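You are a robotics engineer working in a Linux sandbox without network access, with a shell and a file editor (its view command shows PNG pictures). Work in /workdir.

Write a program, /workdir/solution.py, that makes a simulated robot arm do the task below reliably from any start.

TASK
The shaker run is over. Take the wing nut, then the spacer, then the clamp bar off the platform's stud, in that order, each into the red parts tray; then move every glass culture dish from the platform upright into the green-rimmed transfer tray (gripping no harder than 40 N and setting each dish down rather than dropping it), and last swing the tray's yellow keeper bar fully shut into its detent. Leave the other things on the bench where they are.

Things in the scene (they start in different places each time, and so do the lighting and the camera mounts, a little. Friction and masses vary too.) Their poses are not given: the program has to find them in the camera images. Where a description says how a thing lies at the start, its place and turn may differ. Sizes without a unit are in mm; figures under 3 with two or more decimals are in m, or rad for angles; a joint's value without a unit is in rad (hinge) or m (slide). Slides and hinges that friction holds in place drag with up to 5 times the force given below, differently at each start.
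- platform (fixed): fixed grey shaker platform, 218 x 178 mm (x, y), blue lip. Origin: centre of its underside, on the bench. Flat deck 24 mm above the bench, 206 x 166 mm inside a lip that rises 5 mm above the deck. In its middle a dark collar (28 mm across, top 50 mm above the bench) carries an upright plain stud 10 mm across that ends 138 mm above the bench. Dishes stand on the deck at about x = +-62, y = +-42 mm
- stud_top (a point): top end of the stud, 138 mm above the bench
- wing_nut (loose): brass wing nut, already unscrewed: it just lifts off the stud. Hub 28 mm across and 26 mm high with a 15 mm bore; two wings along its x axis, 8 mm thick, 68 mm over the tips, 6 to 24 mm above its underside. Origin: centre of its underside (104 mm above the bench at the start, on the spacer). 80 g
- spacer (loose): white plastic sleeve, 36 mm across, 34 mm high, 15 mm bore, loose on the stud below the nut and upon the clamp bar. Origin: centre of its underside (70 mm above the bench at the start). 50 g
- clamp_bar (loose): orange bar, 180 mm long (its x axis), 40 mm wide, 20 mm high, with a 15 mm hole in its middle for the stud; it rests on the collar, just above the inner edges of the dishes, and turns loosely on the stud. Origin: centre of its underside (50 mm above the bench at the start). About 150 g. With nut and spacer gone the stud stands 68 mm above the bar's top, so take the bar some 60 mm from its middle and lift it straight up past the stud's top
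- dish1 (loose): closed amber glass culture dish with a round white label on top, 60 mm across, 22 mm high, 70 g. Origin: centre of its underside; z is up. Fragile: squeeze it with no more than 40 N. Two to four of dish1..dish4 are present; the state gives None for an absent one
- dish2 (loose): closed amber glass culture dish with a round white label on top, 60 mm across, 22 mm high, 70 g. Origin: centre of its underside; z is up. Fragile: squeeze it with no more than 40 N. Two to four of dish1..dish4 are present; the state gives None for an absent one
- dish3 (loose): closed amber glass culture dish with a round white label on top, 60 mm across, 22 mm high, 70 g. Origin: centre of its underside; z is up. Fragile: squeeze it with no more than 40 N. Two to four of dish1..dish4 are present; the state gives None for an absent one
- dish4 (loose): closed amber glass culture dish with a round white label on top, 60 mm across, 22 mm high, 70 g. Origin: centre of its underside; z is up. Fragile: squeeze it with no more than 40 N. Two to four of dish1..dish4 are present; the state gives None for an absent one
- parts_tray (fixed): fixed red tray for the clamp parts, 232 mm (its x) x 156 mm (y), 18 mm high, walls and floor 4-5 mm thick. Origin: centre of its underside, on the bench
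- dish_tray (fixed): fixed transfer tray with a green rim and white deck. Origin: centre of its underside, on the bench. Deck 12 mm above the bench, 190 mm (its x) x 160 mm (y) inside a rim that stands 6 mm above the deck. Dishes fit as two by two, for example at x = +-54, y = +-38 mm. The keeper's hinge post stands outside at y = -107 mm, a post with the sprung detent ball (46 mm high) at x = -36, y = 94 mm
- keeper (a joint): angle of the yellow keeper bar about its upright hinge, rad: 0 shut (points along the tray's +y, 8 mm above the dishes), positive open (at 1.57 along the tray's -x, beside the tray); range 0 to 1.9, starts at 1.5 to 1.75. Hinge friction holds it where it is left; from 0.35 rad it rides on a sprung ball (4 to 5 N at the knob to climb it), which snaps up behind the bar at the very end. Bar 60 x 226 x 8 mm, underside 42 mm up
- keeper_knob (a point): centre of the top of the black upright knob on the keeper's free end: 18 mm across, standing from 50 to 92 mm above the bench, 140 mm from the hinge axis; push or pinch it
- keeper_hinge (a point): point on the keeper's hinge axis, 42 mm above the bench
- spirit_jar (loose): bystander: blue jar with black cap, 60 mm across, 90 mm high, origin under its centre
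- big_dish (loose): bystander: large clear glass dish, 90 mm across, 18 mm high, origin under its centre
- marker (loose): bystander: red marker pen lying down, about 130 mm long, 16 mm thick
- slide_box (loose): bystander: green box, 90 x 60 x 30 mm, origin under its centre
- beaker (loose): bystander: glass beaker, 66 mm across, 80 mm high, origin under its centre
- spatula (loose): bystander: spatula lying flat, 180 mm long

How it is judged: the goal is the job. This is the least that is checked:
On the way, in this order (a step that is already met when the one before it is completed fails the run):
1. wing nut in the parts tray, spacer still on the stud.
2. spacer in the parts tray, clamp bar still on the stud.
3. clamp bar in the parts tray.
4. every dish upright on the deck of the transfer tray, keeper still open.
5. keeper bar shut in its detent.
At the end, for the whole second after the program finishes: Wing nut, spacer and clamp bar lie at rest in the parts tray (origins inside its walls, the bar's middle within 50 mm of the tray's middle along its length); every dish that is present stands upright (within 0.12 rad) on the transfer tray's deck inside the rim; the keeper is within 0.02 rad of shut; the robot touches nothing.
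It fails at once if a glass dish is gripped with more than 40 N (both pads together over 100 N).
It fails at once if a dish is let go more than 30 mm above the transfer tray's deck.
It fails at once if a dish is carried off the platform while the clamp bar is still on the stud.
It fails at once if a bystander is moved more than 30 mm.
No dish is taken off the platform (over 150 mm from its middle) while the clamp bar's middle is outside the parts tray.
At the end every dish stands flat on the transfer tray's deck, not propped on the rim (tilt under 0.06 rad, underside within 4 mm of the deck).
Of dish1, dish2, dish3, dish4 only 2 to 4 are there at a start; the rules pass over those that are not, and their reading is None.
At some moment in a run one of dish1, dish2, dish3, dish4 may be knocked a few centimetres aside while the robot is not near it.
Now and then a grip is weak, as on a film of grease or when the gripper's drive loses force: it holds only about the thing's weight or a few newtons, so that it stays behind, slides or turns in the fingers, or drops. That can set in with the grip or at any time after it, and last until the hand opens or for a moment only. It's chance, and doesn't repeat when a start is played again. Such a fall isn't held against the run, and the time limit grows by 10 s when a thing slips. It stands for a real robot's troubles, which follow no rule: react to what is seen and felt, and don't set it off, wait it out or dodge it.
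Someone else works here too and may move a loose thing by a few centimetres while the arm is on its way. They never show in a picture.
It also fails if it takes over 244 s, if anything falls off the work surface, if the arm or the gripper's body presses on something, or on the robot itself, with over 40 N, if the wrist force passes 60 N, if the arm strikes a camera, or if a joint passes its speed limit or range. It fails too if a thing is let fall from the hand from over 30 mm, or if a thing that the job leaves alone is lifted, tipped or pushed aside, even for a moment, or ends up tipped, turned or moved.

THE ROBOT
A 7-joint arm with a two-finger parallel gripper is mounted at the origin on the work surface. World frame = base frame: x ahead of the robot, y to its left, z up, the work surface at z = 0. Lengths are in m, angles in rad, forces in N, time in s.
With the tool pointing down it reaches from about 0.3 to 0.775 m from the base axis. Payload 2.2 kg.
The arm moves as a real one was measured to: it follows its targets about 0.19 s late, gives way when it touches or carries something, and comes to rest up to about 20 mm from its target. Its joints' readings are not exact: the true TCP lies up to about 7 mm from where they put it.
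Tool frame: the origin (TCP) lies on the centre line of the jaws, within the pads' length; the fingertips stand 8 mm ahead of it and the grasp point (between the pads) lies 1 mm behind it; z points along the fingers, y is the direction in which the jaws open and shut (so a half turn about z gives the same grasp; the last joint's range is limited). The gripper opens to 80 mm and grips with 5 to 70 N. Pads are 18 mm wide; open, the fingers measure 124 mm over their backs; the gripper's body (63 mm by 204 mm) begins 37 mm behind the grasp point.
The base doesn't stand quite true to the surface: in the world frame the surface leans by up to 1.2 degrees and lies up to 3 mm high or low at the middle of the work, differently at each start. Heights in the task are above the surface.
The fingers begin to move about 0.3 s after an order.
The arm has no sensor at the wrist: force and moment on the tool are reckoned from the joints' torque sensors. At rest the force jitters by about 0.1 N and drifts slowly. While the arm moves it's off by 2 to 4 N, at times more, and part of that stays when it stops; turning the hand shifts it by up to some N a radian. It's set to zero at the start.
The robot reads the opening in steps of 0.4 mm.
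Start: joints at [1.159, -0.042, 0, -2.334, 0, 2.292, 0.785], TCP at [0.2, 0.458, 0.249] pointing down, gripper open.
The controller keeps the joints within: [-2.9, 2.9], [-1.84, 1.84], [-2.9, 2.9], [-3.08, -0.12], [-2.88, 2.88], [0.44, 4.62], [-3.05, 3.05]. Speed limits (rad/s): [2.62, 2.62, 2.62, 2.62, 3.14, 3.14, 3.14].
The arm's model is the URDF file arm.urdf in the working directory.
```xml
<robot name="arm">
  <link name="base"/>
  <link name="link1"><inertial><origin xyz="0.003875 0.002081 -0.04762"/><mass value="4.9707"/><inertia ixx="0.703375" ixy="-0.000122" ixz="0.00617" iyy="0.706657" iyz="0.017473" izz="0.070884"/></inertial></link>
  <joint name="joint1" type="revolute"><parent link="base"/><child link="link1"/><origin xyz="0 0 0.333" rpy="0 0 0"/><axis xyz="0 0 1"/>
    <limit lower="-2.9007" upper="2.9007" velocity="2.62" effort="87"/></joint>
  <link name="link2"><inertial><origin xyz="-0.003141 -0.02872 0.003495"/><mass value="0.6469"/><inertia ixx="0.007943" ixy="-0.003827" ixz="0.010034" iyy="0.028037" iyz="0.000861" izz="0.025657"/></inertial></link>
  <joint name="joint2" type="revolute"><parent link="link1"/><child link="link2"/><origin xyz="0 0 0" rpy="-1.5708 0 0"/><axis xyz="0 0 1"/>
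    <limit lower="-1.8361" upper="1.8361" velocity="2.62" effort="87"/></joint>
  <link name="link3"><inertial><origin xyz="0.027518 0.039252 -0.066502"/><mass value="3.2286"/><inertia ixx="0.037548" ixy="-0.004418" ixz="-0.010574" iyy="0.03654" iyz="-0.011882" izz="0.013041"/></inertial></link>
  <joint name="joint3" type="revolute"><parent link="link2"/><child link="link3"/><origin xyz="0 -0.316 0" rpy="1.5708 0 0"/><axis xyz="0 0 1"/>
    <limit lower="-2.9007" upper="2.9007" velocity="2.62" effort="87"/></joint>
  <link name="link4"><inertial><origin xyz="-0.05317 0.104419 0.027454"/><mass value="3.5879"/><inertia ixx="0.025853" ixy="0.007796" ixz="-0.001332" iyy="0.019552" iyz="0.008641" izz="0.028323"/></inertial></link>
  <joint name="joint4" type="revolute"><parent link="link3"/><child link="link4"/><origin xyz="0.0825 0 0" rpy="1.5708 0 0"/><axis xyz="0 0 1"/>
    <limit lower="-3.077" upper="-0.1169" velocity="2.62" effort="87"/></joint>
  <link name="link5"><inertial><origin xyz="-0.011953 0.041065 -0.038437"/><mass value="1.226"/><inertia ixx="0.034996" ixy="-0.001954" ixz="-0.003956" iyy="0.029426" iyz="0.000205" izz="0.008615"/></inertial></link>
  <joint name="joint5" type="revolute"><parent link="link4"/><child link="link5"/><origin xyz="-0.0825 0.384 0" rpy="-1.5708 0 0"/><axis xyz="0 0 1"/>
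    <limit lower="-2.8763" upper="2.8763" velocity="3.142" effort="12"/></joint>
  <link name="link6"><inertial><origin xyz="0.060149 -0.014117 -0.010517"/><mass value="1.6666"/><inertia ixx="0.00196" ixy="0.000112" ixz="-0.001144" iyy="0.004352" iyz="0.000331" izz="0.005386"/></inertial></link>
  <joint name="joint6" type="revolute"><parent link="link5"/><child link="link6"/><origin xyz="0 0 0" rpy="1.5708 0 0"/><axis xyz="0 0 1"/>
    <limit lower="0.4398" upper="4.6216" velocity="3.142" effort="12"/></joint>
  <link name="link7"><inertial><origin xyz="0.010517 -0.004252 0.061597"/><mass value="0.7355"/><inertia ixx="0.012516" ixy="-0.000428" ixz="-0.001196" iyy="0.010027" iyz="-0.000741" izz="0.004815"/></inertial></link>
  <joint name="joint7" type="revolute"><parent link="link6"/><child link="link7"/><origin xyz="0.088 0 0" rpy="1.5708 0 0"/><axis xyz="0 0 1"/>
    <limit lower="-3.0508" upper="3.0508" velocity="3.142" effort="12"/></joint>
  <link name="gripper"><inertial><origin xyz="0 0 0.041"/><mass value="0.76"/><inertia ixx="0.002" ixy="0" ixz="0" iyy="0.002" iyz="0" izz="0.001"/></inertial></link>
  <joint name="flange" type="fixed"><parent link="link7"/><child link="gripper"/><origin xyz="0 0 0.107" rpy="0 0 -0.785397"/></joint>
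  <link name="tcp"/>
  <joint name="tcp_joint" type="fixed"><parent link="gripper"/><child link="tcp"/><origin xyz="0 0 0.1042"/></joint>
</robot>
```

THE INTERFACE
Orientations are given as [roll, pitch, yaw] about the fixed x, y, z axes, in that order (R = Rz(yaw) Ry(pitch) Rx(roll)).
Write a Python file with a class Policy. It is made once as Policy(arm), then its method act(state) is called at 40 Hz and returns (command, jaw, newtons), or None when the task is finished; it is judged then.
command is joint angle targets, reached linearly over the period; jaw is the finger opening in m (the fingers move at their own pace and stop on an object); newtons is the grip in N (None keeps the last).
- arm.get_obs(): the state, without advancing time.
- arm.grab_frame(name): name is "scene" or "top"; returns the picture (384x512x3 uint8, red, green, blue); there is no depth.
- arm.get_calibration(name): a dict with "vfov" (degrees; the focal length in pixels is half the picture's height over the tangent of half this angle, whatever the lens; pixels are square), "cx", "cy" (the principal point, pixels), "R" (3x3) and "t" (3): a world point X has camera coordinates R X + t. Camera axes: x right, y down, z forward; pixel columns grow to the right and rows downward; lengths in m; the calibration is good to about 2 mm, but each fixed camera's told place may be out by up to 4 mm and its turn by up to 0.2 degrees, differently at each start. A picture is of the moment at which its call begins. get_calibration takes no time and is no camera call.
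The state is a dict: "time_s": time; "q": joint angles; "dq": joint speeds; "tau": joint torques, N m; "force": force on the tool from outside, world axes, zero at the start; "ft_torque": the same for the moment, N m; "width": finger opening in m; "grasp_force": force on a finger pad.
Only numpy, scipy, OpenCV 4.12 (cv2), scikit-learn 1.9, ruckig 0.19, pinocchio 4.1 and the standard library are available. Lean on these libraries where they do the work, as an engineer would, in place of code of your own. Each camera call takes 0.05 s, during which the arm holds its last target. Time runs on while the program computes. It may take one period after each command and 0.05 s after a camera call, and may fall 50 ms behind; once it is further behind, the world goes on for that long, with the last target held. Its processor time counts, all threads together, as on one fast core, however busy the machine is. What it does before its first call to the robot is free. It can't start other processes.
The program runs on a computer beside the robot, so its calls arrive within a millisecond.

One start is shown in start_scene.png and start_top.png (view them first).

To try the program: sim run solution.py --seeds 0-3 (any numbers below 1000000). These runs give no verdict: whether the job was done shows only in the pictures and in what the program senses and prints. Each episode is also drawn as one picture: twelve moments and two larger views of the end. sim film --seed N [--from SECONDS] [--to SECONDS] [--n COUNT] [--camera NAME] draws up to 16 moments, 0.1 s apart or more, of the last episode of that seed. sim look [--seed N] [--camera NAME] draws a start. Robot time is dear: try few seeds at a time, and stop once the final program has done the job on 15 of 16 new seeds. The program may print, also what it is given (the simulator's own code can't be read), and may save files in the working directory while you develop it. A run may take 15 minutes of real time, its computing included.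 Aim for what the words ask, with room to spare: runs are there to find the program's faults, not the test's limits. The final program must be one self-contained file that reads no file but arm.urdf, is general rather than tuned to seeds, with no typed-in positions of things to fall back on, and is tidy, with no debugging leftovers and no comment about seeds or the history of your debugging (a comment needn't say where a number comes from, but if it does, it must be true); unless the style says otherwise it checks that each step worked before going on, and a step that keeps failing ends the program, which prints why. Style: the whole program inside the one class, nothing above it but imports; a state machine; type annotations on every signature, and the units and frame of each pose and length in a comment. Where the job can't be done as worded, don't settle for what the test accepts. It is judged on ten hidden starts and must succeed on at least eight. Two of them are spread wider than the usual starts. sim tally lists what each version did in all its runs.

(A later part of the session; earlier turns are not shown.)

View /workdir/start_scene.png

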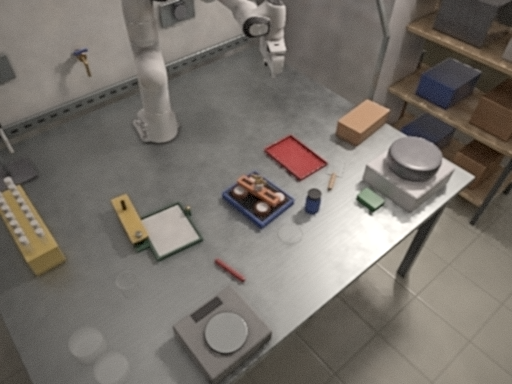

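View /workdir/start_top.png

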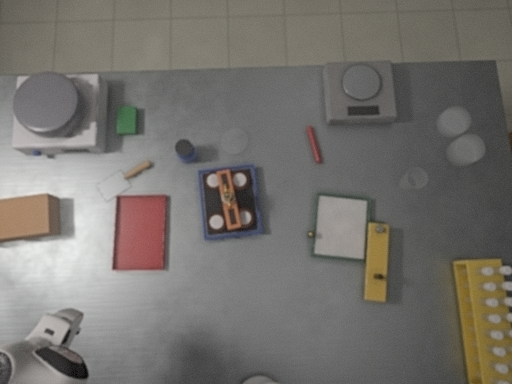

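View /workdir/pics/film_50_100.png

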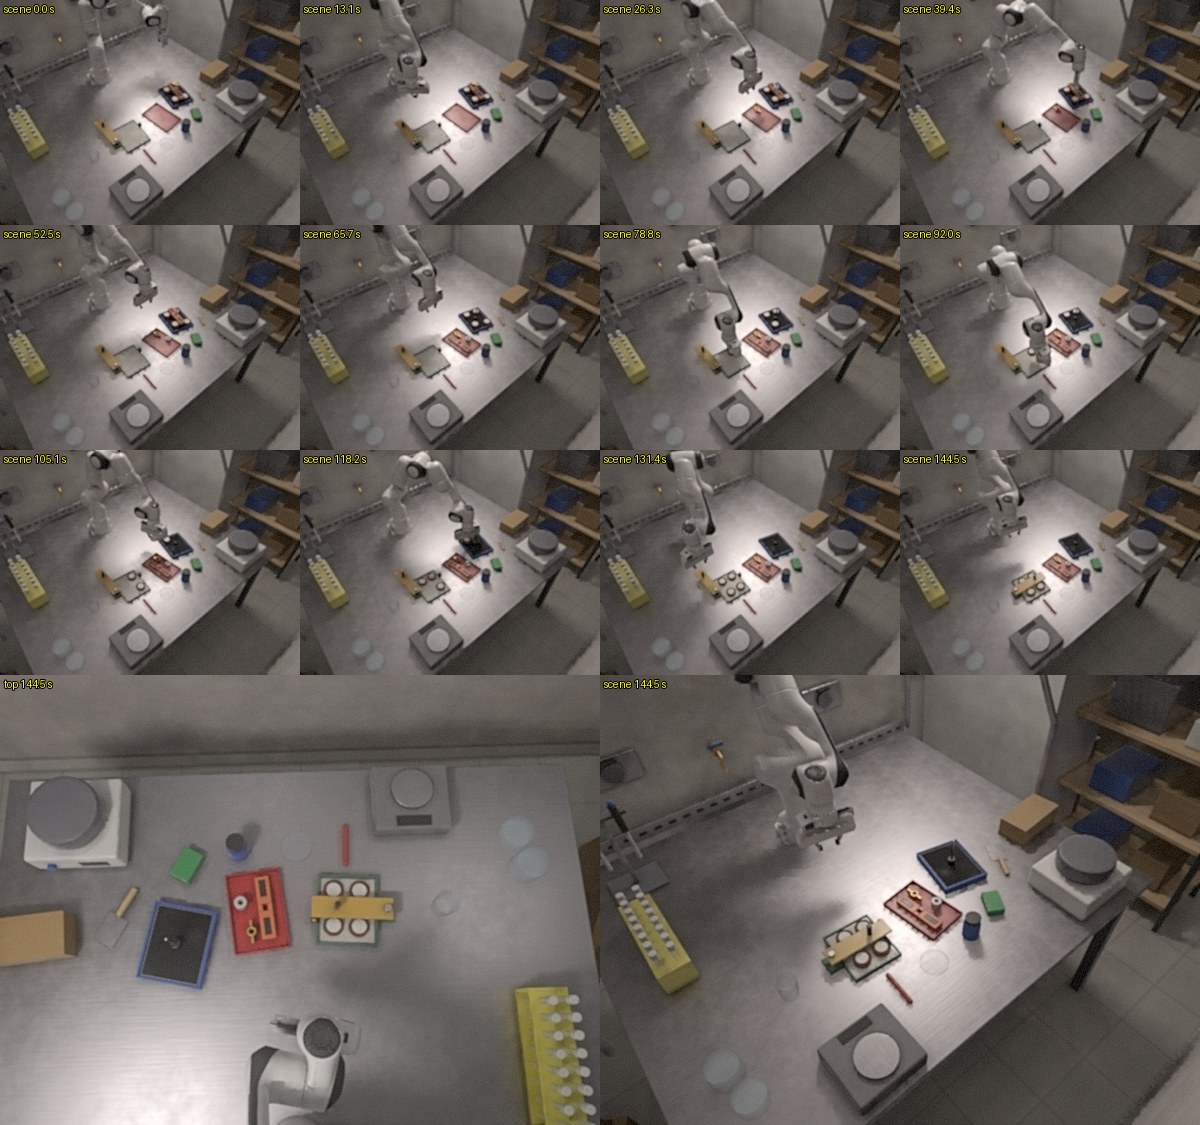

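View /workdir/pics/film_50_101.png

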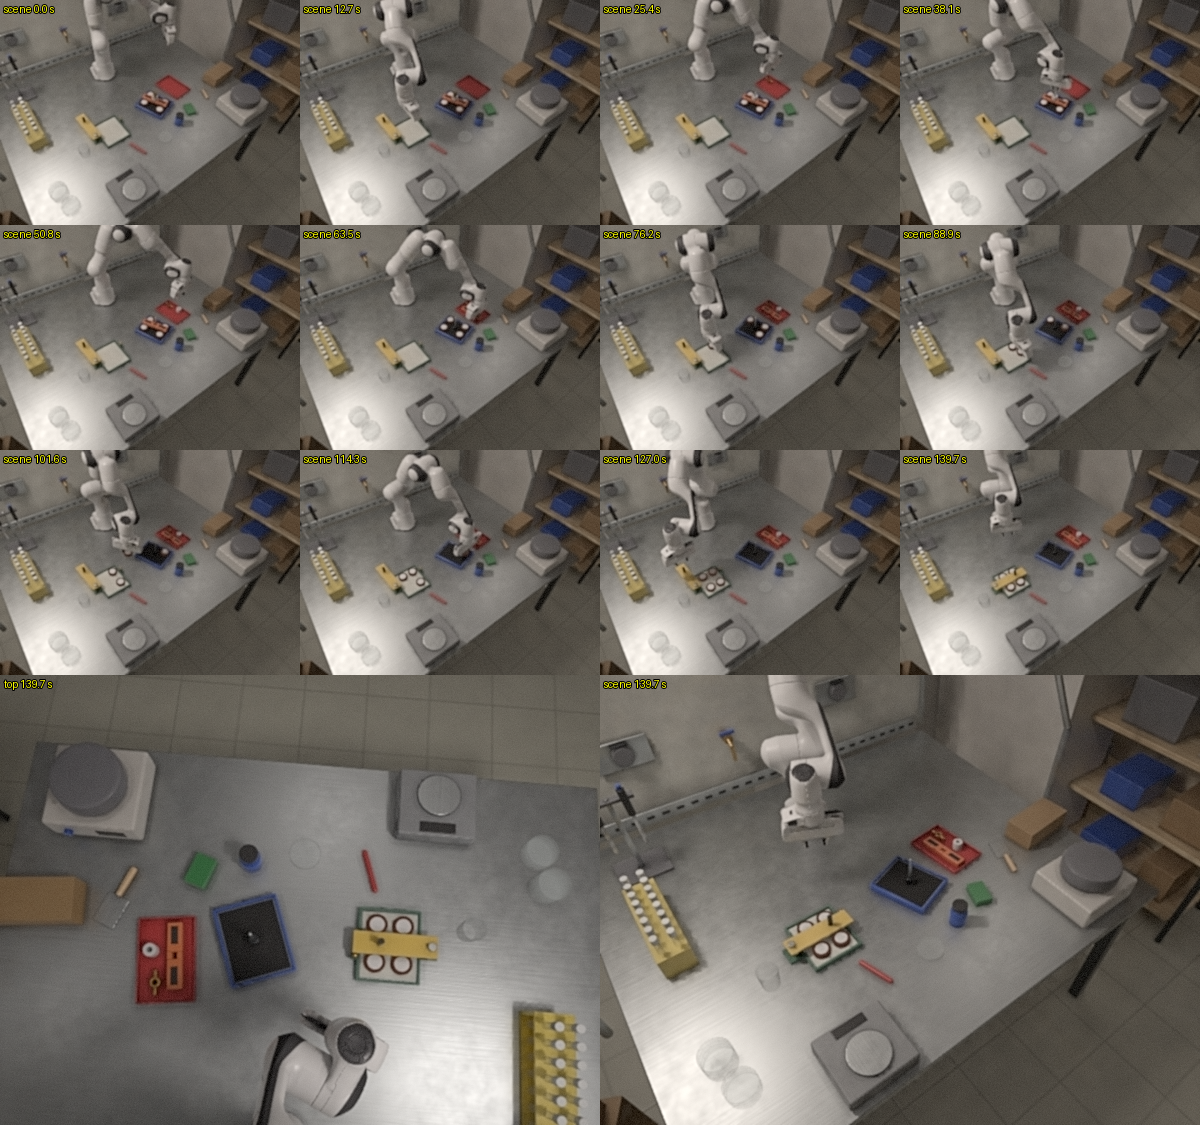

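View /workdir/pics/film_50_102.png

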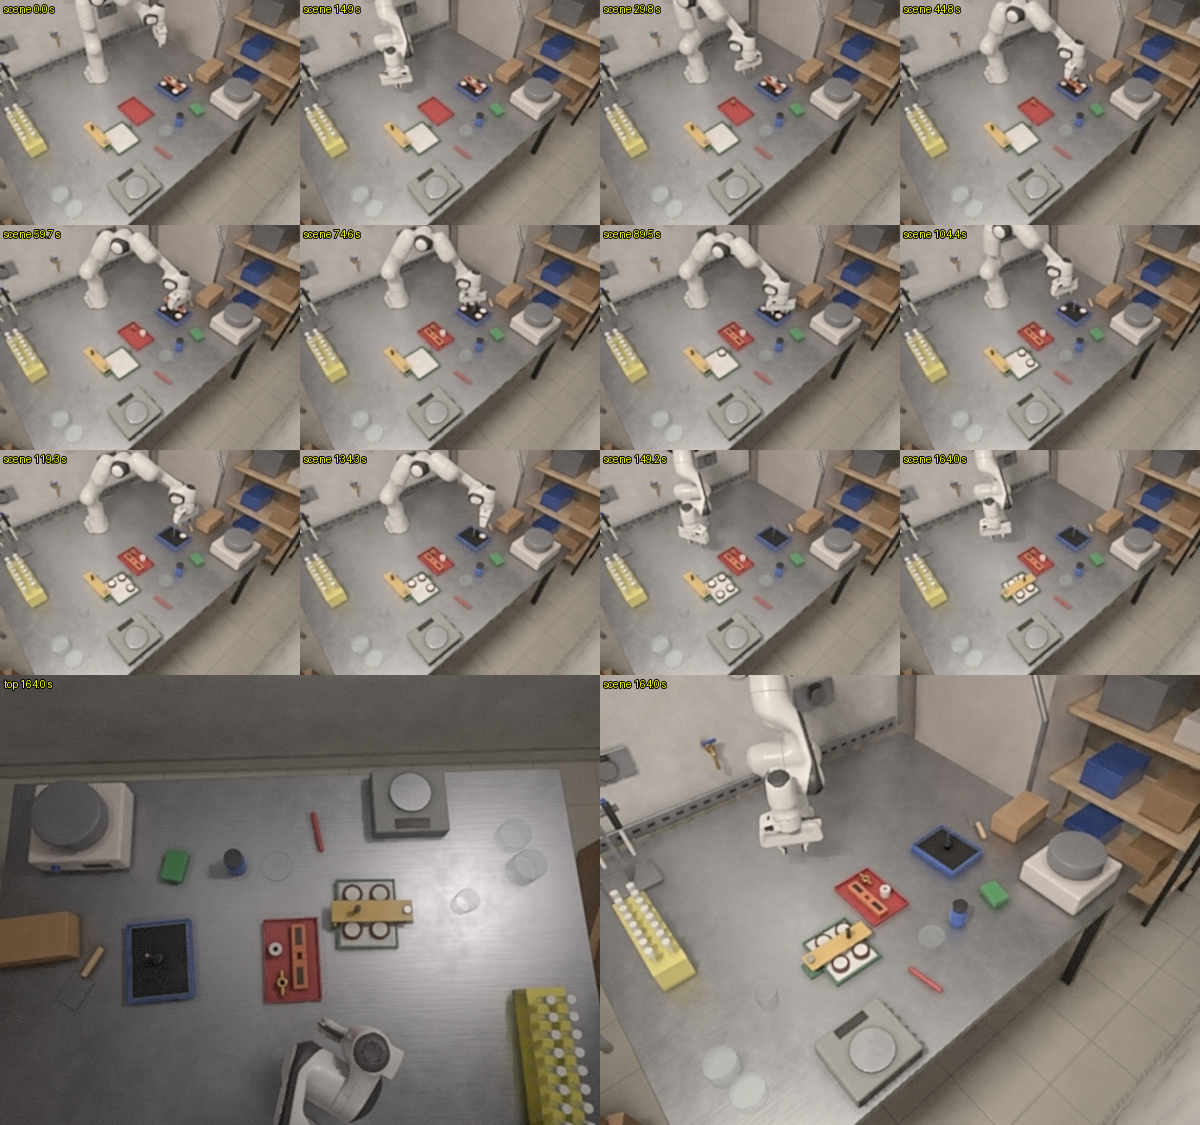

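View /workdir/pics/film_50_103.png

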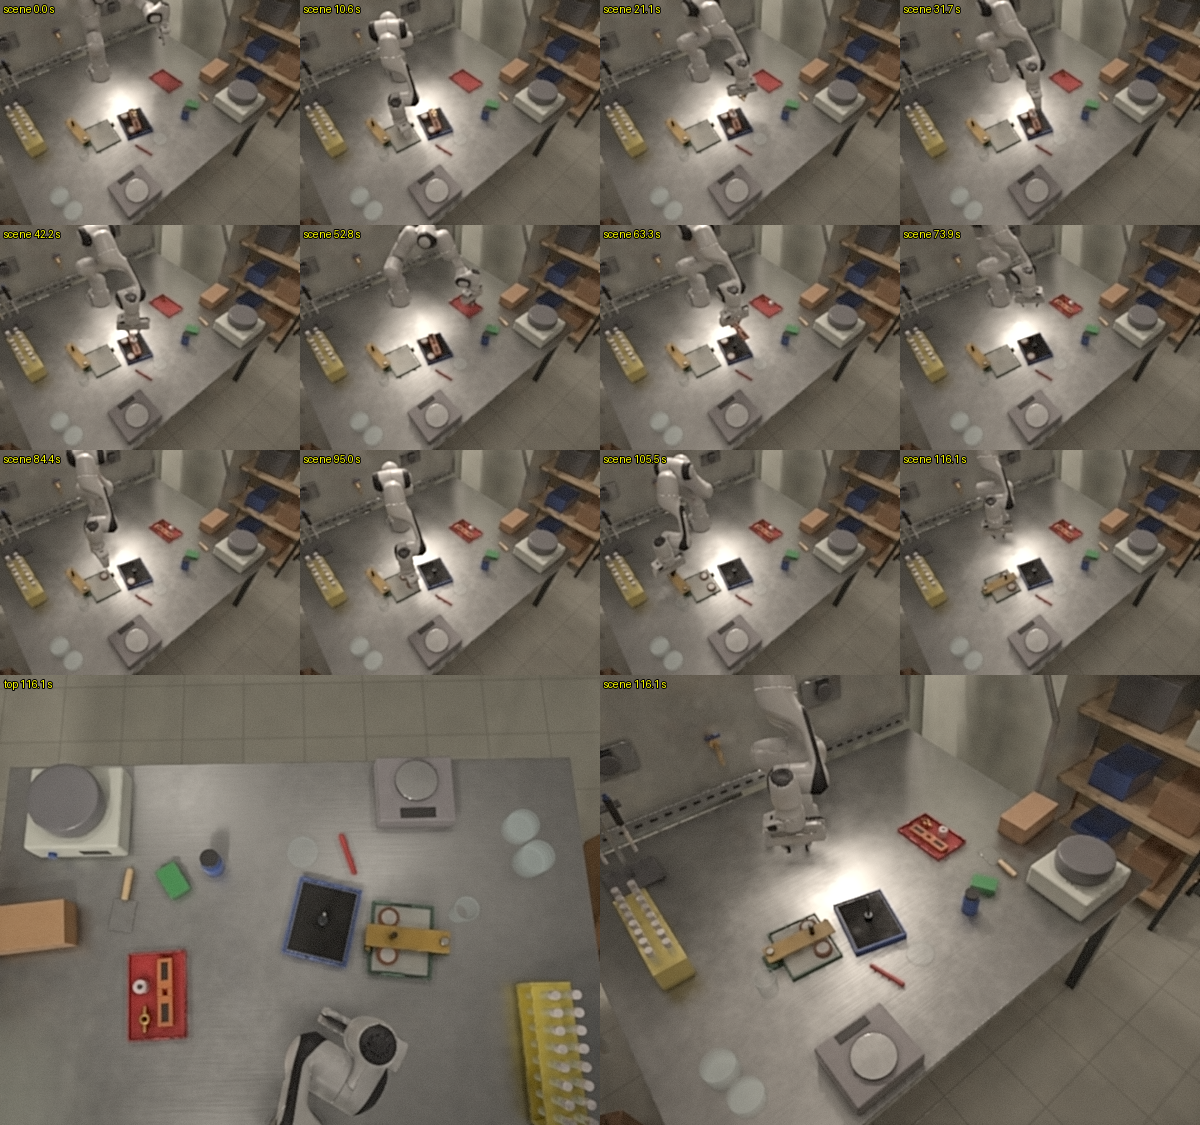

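```bash
cd /workdir && md5sum solution.py && sim run solution.py --seeds 104-107
```

```text
dcea9c0396fadf8043bac029b2d895ca  solution.py
seed 104: ran (127.39 s, 5.22 s of it while the program computed)
  peaks (forces smoothed over 0.04 s; joint_speed as a share of its limit): {'wrist_N': 22.68, 'joint_speed': 0.67}; upsets: ['dish1 knocked at 25.2 s']
  printed:
    [125.5 s] done: 3 dishes moved, keeper at -0.001 rad
seed 105: ran (145.82 s, 5.78 s of it while the program computed)
  peaks (forces smoothed over 0.04 s; joint_speed as a share of its limit): {'wrist_N': 19.27, 'joint_speed': 0.65}; upsets: ['dish3 knocked at 29.3 s']
  printed:
    [ 19.9 s] nut: gripped 46 mm instead of 27
    [ 28.1 s] nut: gripped 12 mm instead of 27
    [143.9 s] done: 3 dishes moved, keeper at 0.002 rad
seed 106: ran (111.55 s, 4.2 s of it while the program computed)
  peaks (forces smoothed over 0.04 s; joint_speed as a share of its limit): {'wrist_N': 22.55, 'joint_speed': 0.61}; upsets: ['dish2 knocked at 45.9 s']
  printed:
    [109.6 s] done: 2 dishes moved, keeper at 0.006 rad
seed 107: ran (112.7 s, 4.3 s of it while the program computed)
  peaks (forces smoothed over 0.04 s; joint_speed as a share of its limit): {'wrist_N': 24.03, 'joint_speed': 0.61}; upsets: ['dish3 knocked at 44.9 s']
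  printed:
    [110.7 s] done: 2 dishes moved, keeper at 0.017 rad
seed 104 drawn, picture: /workdir/pics/film_54_104.png
seed 105 drawn, picture: /workdir/pics/film_54_105.png
seed 106 drawn, picture: /workdir/pics/film_54_106.png
seed 107 drawn, picture: /workdir/pics/film_54_107.png
4 run
```

View /workdir/pics/film_54_104.png

View /workdir/pics/film_54_105.png

View /workdir/pics/film_54_106.png

View /workdir/pics/film_54_107.png

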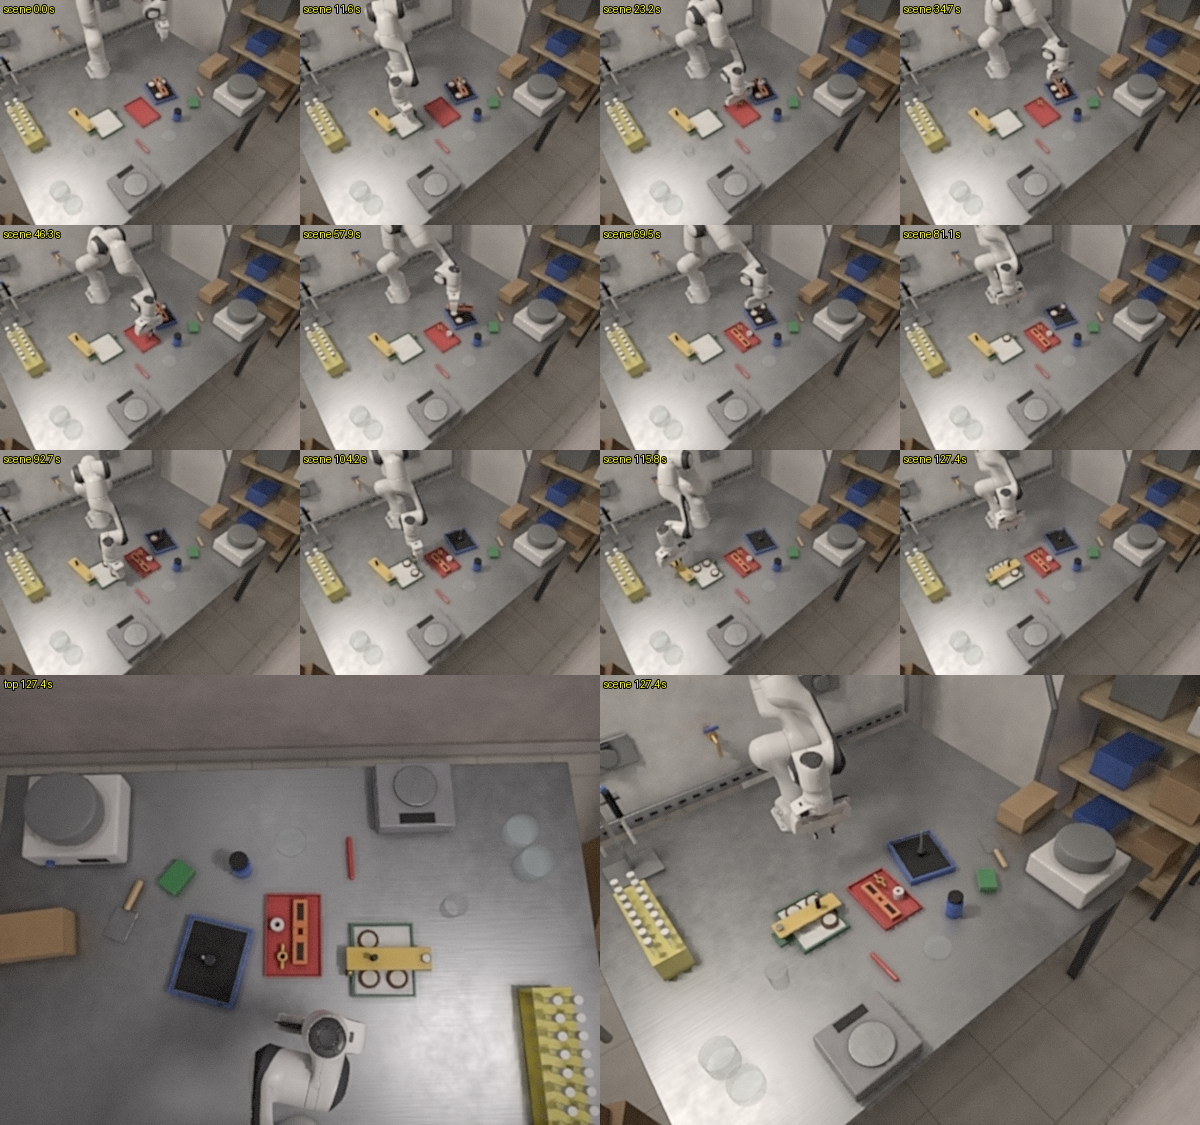

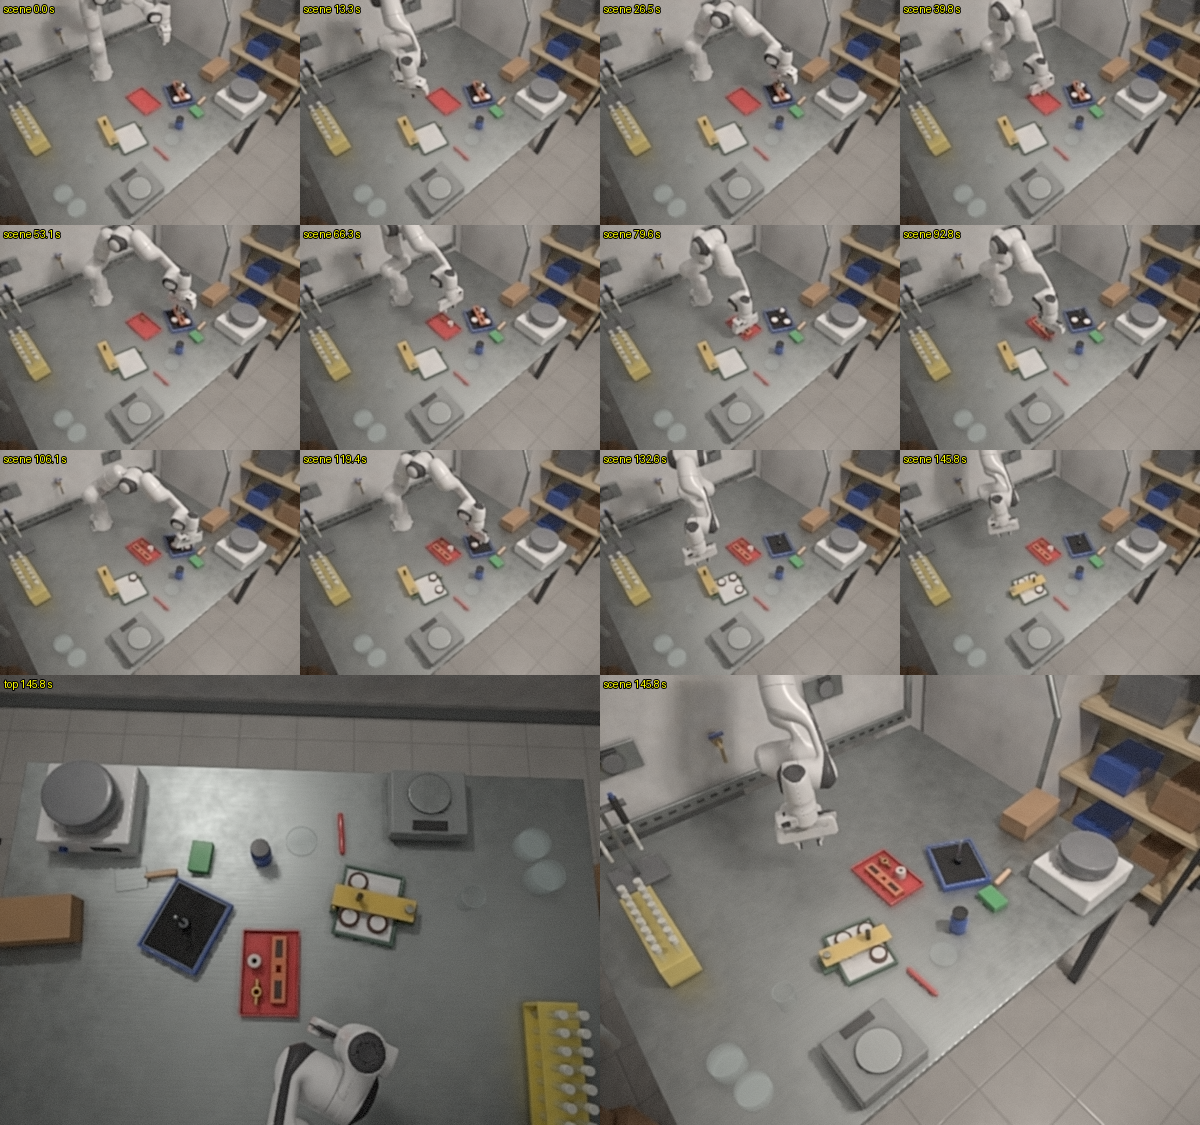

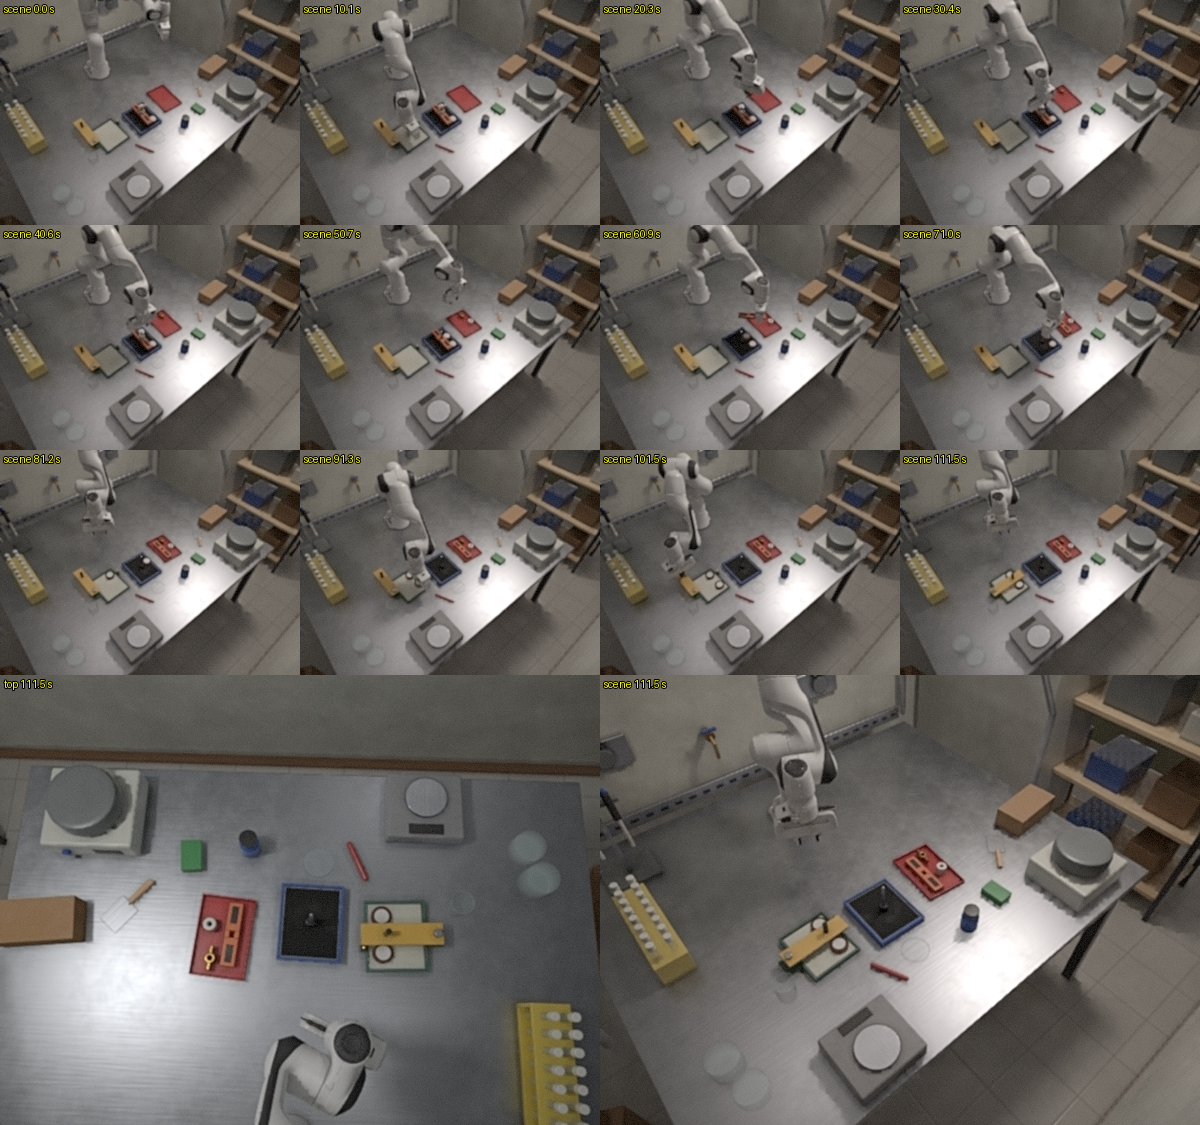

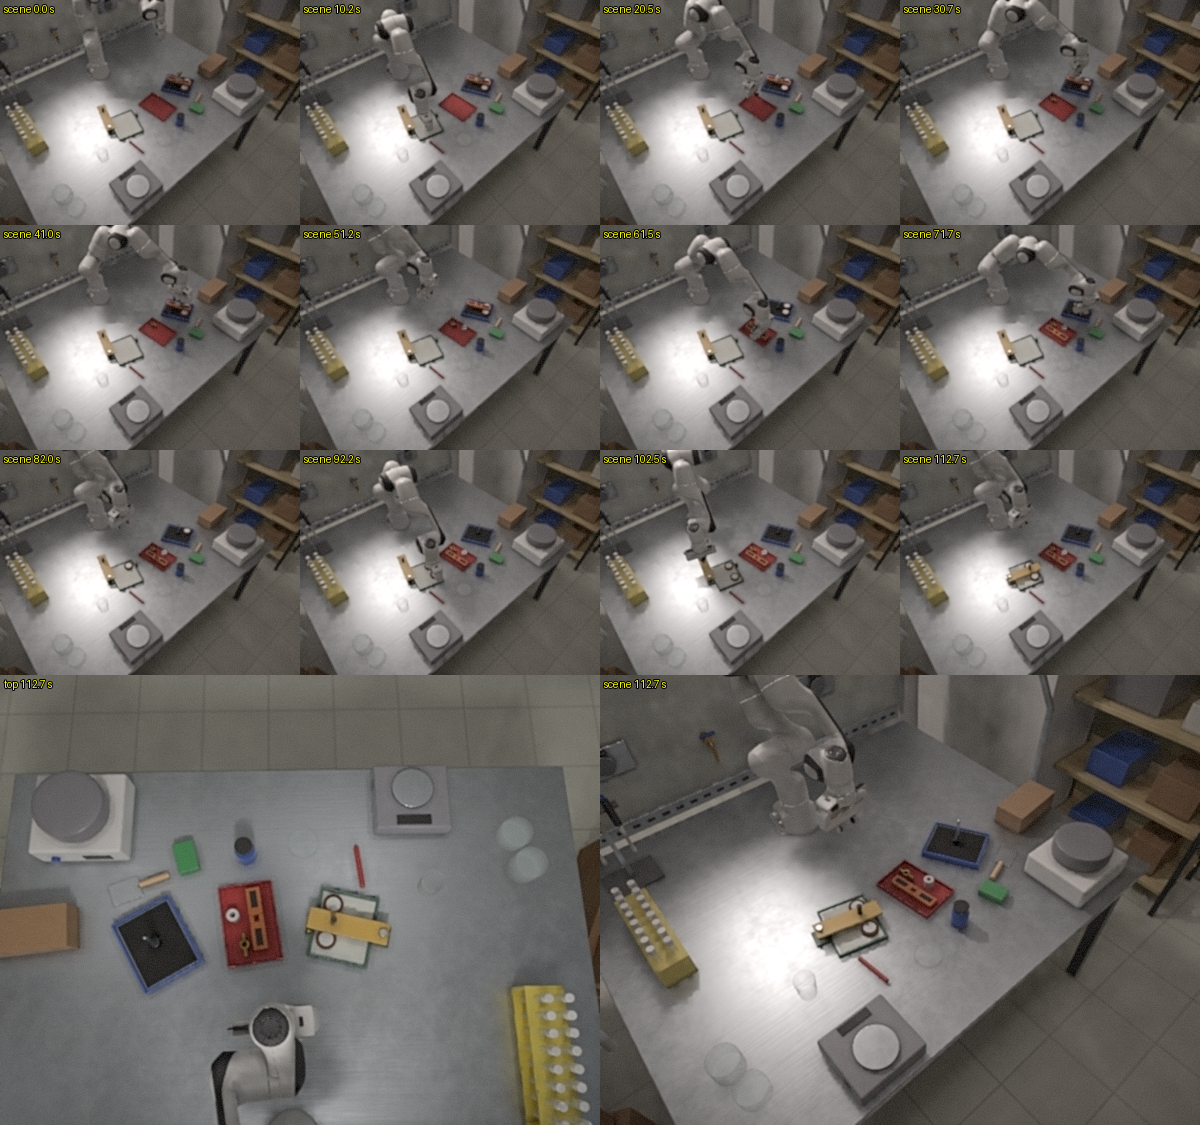

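```bash
cd /workdir && sim film --seed 105 --from 14 --to 37 --n 16 --camera top; sim film --seed 107 --from 106 --to 112 --n 9 --camera top; sim tally | tail -30; cat dev.py
```

```text
picture: /workdir/pics/part_1_105.png
picture: /workdir/pics/part_2_107.png
version 1, probe.py: 2 runs, on seeds 0-1; peak wrist force 0 N, highest fall 0 mm, largest shift of a thing to be left alone 0 mm
version 2, probe.py: 22 runs, on seeds 2-23; peak wrist force 0 N, highest fall 0 mm, largest shift of a thing to be left alone 0 mm
version 3, dyn.py: 1 runs, on seeds 1; peak wrist force 3 N, highest fall 0 mm, largest shift of a thing to be left alone 0 mm
version 4, dev.py: 1 runs, on seeds 1; peak wrist force 13 N, highest fall 0 mm, largest shift of a thing to be left alone 0 mm
version 5, dev.py: 2 runs, on seeds 1-2; peak wrist force 36 N, highest fall 0 mm, largest shift of a thing to be left alone 0 mm
version 6, drop.py: 4 runs, on seeds 3-6; peak wrist force 16 N, highest fall 123 mm, largest shift of a thing to be left alone 9 mm
version 7, drop.py: 4 runs, on seeds 3-6; peak wrist force 26 N, highest fall 120 mm, largest shift of a thing to be left alone 0 mm
version 8, dev.py: 4 runs, on seeds 6-9; peak wrist force 24 N, highest fall 11 mm, largest shift of a thing to be left alone 0 mm
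version 9, sag.py: 2 runs, on seeds 10-11; peak wrist force 14 N, highest fall 0 mm, largest shift of a thing to be left alone 0 mm
version 10, drop.py: 4 runs, on seeds 12-15; peak wrist force 27 N, highest fall 112 mm, largest shift of a thing to be left alone 0 mm
version 11, solution.py as it stands: 8 runs, on seeds 100-107; peak wrist force 25 N, highest fall 11 mm, largest shift of a thing to be left alone 0 mm
import os,pickle,sys,time,numpy as np
sys.path.insert(0,'/workdir')
import solution
class Rec:
    def __init__(s,a): s.a=a; s.fr=[]
    def get_calibration(s,n): return s.a.get_calibration(n)
    def grab_frame(s,n):
        f=s.a.grab_frame(n); s.fr.append((n,f)); return f
class Policy(solution.Policy):
    def __init__(s,arm):
        super().__init__(Rec(arm)); s.log=[]; s.looks=[]
    def act(s,st):
        try: r=super().act(st)
        except Exception:
            import traceback; print(traceback.format_exc()); r=None
        s.log.append(dict(st,ref=s.reference.copy(),job=s.job,jaw=s.jaw,N=s.newtons,held=s.held and s.held.kind,cmd=r and r[0],skew=s.skew.copy()))
        if r is None or st['time_s']>240:
            n='data/r%d.pkl'%(time.time()*100%1e8); pickle.dump(dict(log=s.log,looks=s.looks,cams=s.cameras),open(n,'wb')); print(n,'skew',(s.skew*1e3).round(1)); return None
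        return r
    def take_pictures(s):
        s.arm.fr=[]; super().take_pictures()
        s.looks.append(dict(t=s.state['time_s'],top=[f for n,f in s.arm.fr if n=='top'],scene=[f for n,f in s.arm.fr if n=='scene'],stage=s.stage,held=s.held,q=s.state['q'],job=s.job,last_at=dict(s.last_at)))
    def find_things(s):
        super().find_things(); o=[]
        for t in s.things:
            tr=min((('P',s.platform),('R',s.parts_tray),('G',s.dish_tray)),key=lambda a:np.linalg.norm(a[1][:2]-t.pose[:2]))
            p=s.to_own(tr[1],t.pose[:2])*1e3; o.append('%s:%s(%.0f,%.0f,z%.0f%s)'%(t.kind[0],tr[0],p[0],p[1],t.base*1e3,'' if t.level else '~'))
        s.looks[-1]['things']=s.things; s.looks[-1]['ref']=s.reference.copy()
        s.say(' '.join(o)+' k=%.3f'%s.keeper_angle+(' %s %s'%(getattr(s,'sq',''),getattr(s,'dq','')) if os.path.exists('verbose2') else ''))
    def learn(s,p,t,d,**k):
        if os.path.exists('verbose2'): s.say('  learn %s resid %.1f raw %.1f'%(d.round(1),1e3*d@(t[:3]-s.to_arm(np.r_[p,0])[:3]),1e3*d@(t[:3]-p)))
        super().learn(p,t,d,**k)
    def learn_from_placing(s):
        if s.put_down:
            k,t=s.put_down; b=s.to_bench(np.r_[t,0])[:2]; d=[x.pose[:2]-b for x in s.all_of(k)]
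            if d: s.say('  placed miss %s'%(min(d,key=np.linalg.norm)*1e3).round(1))
        super().learn_from_placing()
    def plan_grasp(s,t):
        r=super().plan_grasp(t); s.gp=r; return r
    def plan_place(s,l,without=None):
        r=super().plan_place(l,without)
        if s.held and r[1]<.005: s.say('  place room %.1f'%(r[1]*1e3))
        return r
    def grip(s,n):
        a=s.measured(); w=yield from super().grip(n)
        if os.path.exists('verbose') or s.state['grasp_force']<.8*n: s.say('  sc %.1f'%(s.gp[2]*1e3)+'  grip %s w=%.1f f=%.1f shift %s'%(s.job,w*1e3,s.state['grasp_force'],((s.measured()-a)*1e3).round(1)))
        return w
```

View /workdir/pics/part_1_105.png

View /workdir/pics/part_2_107.png

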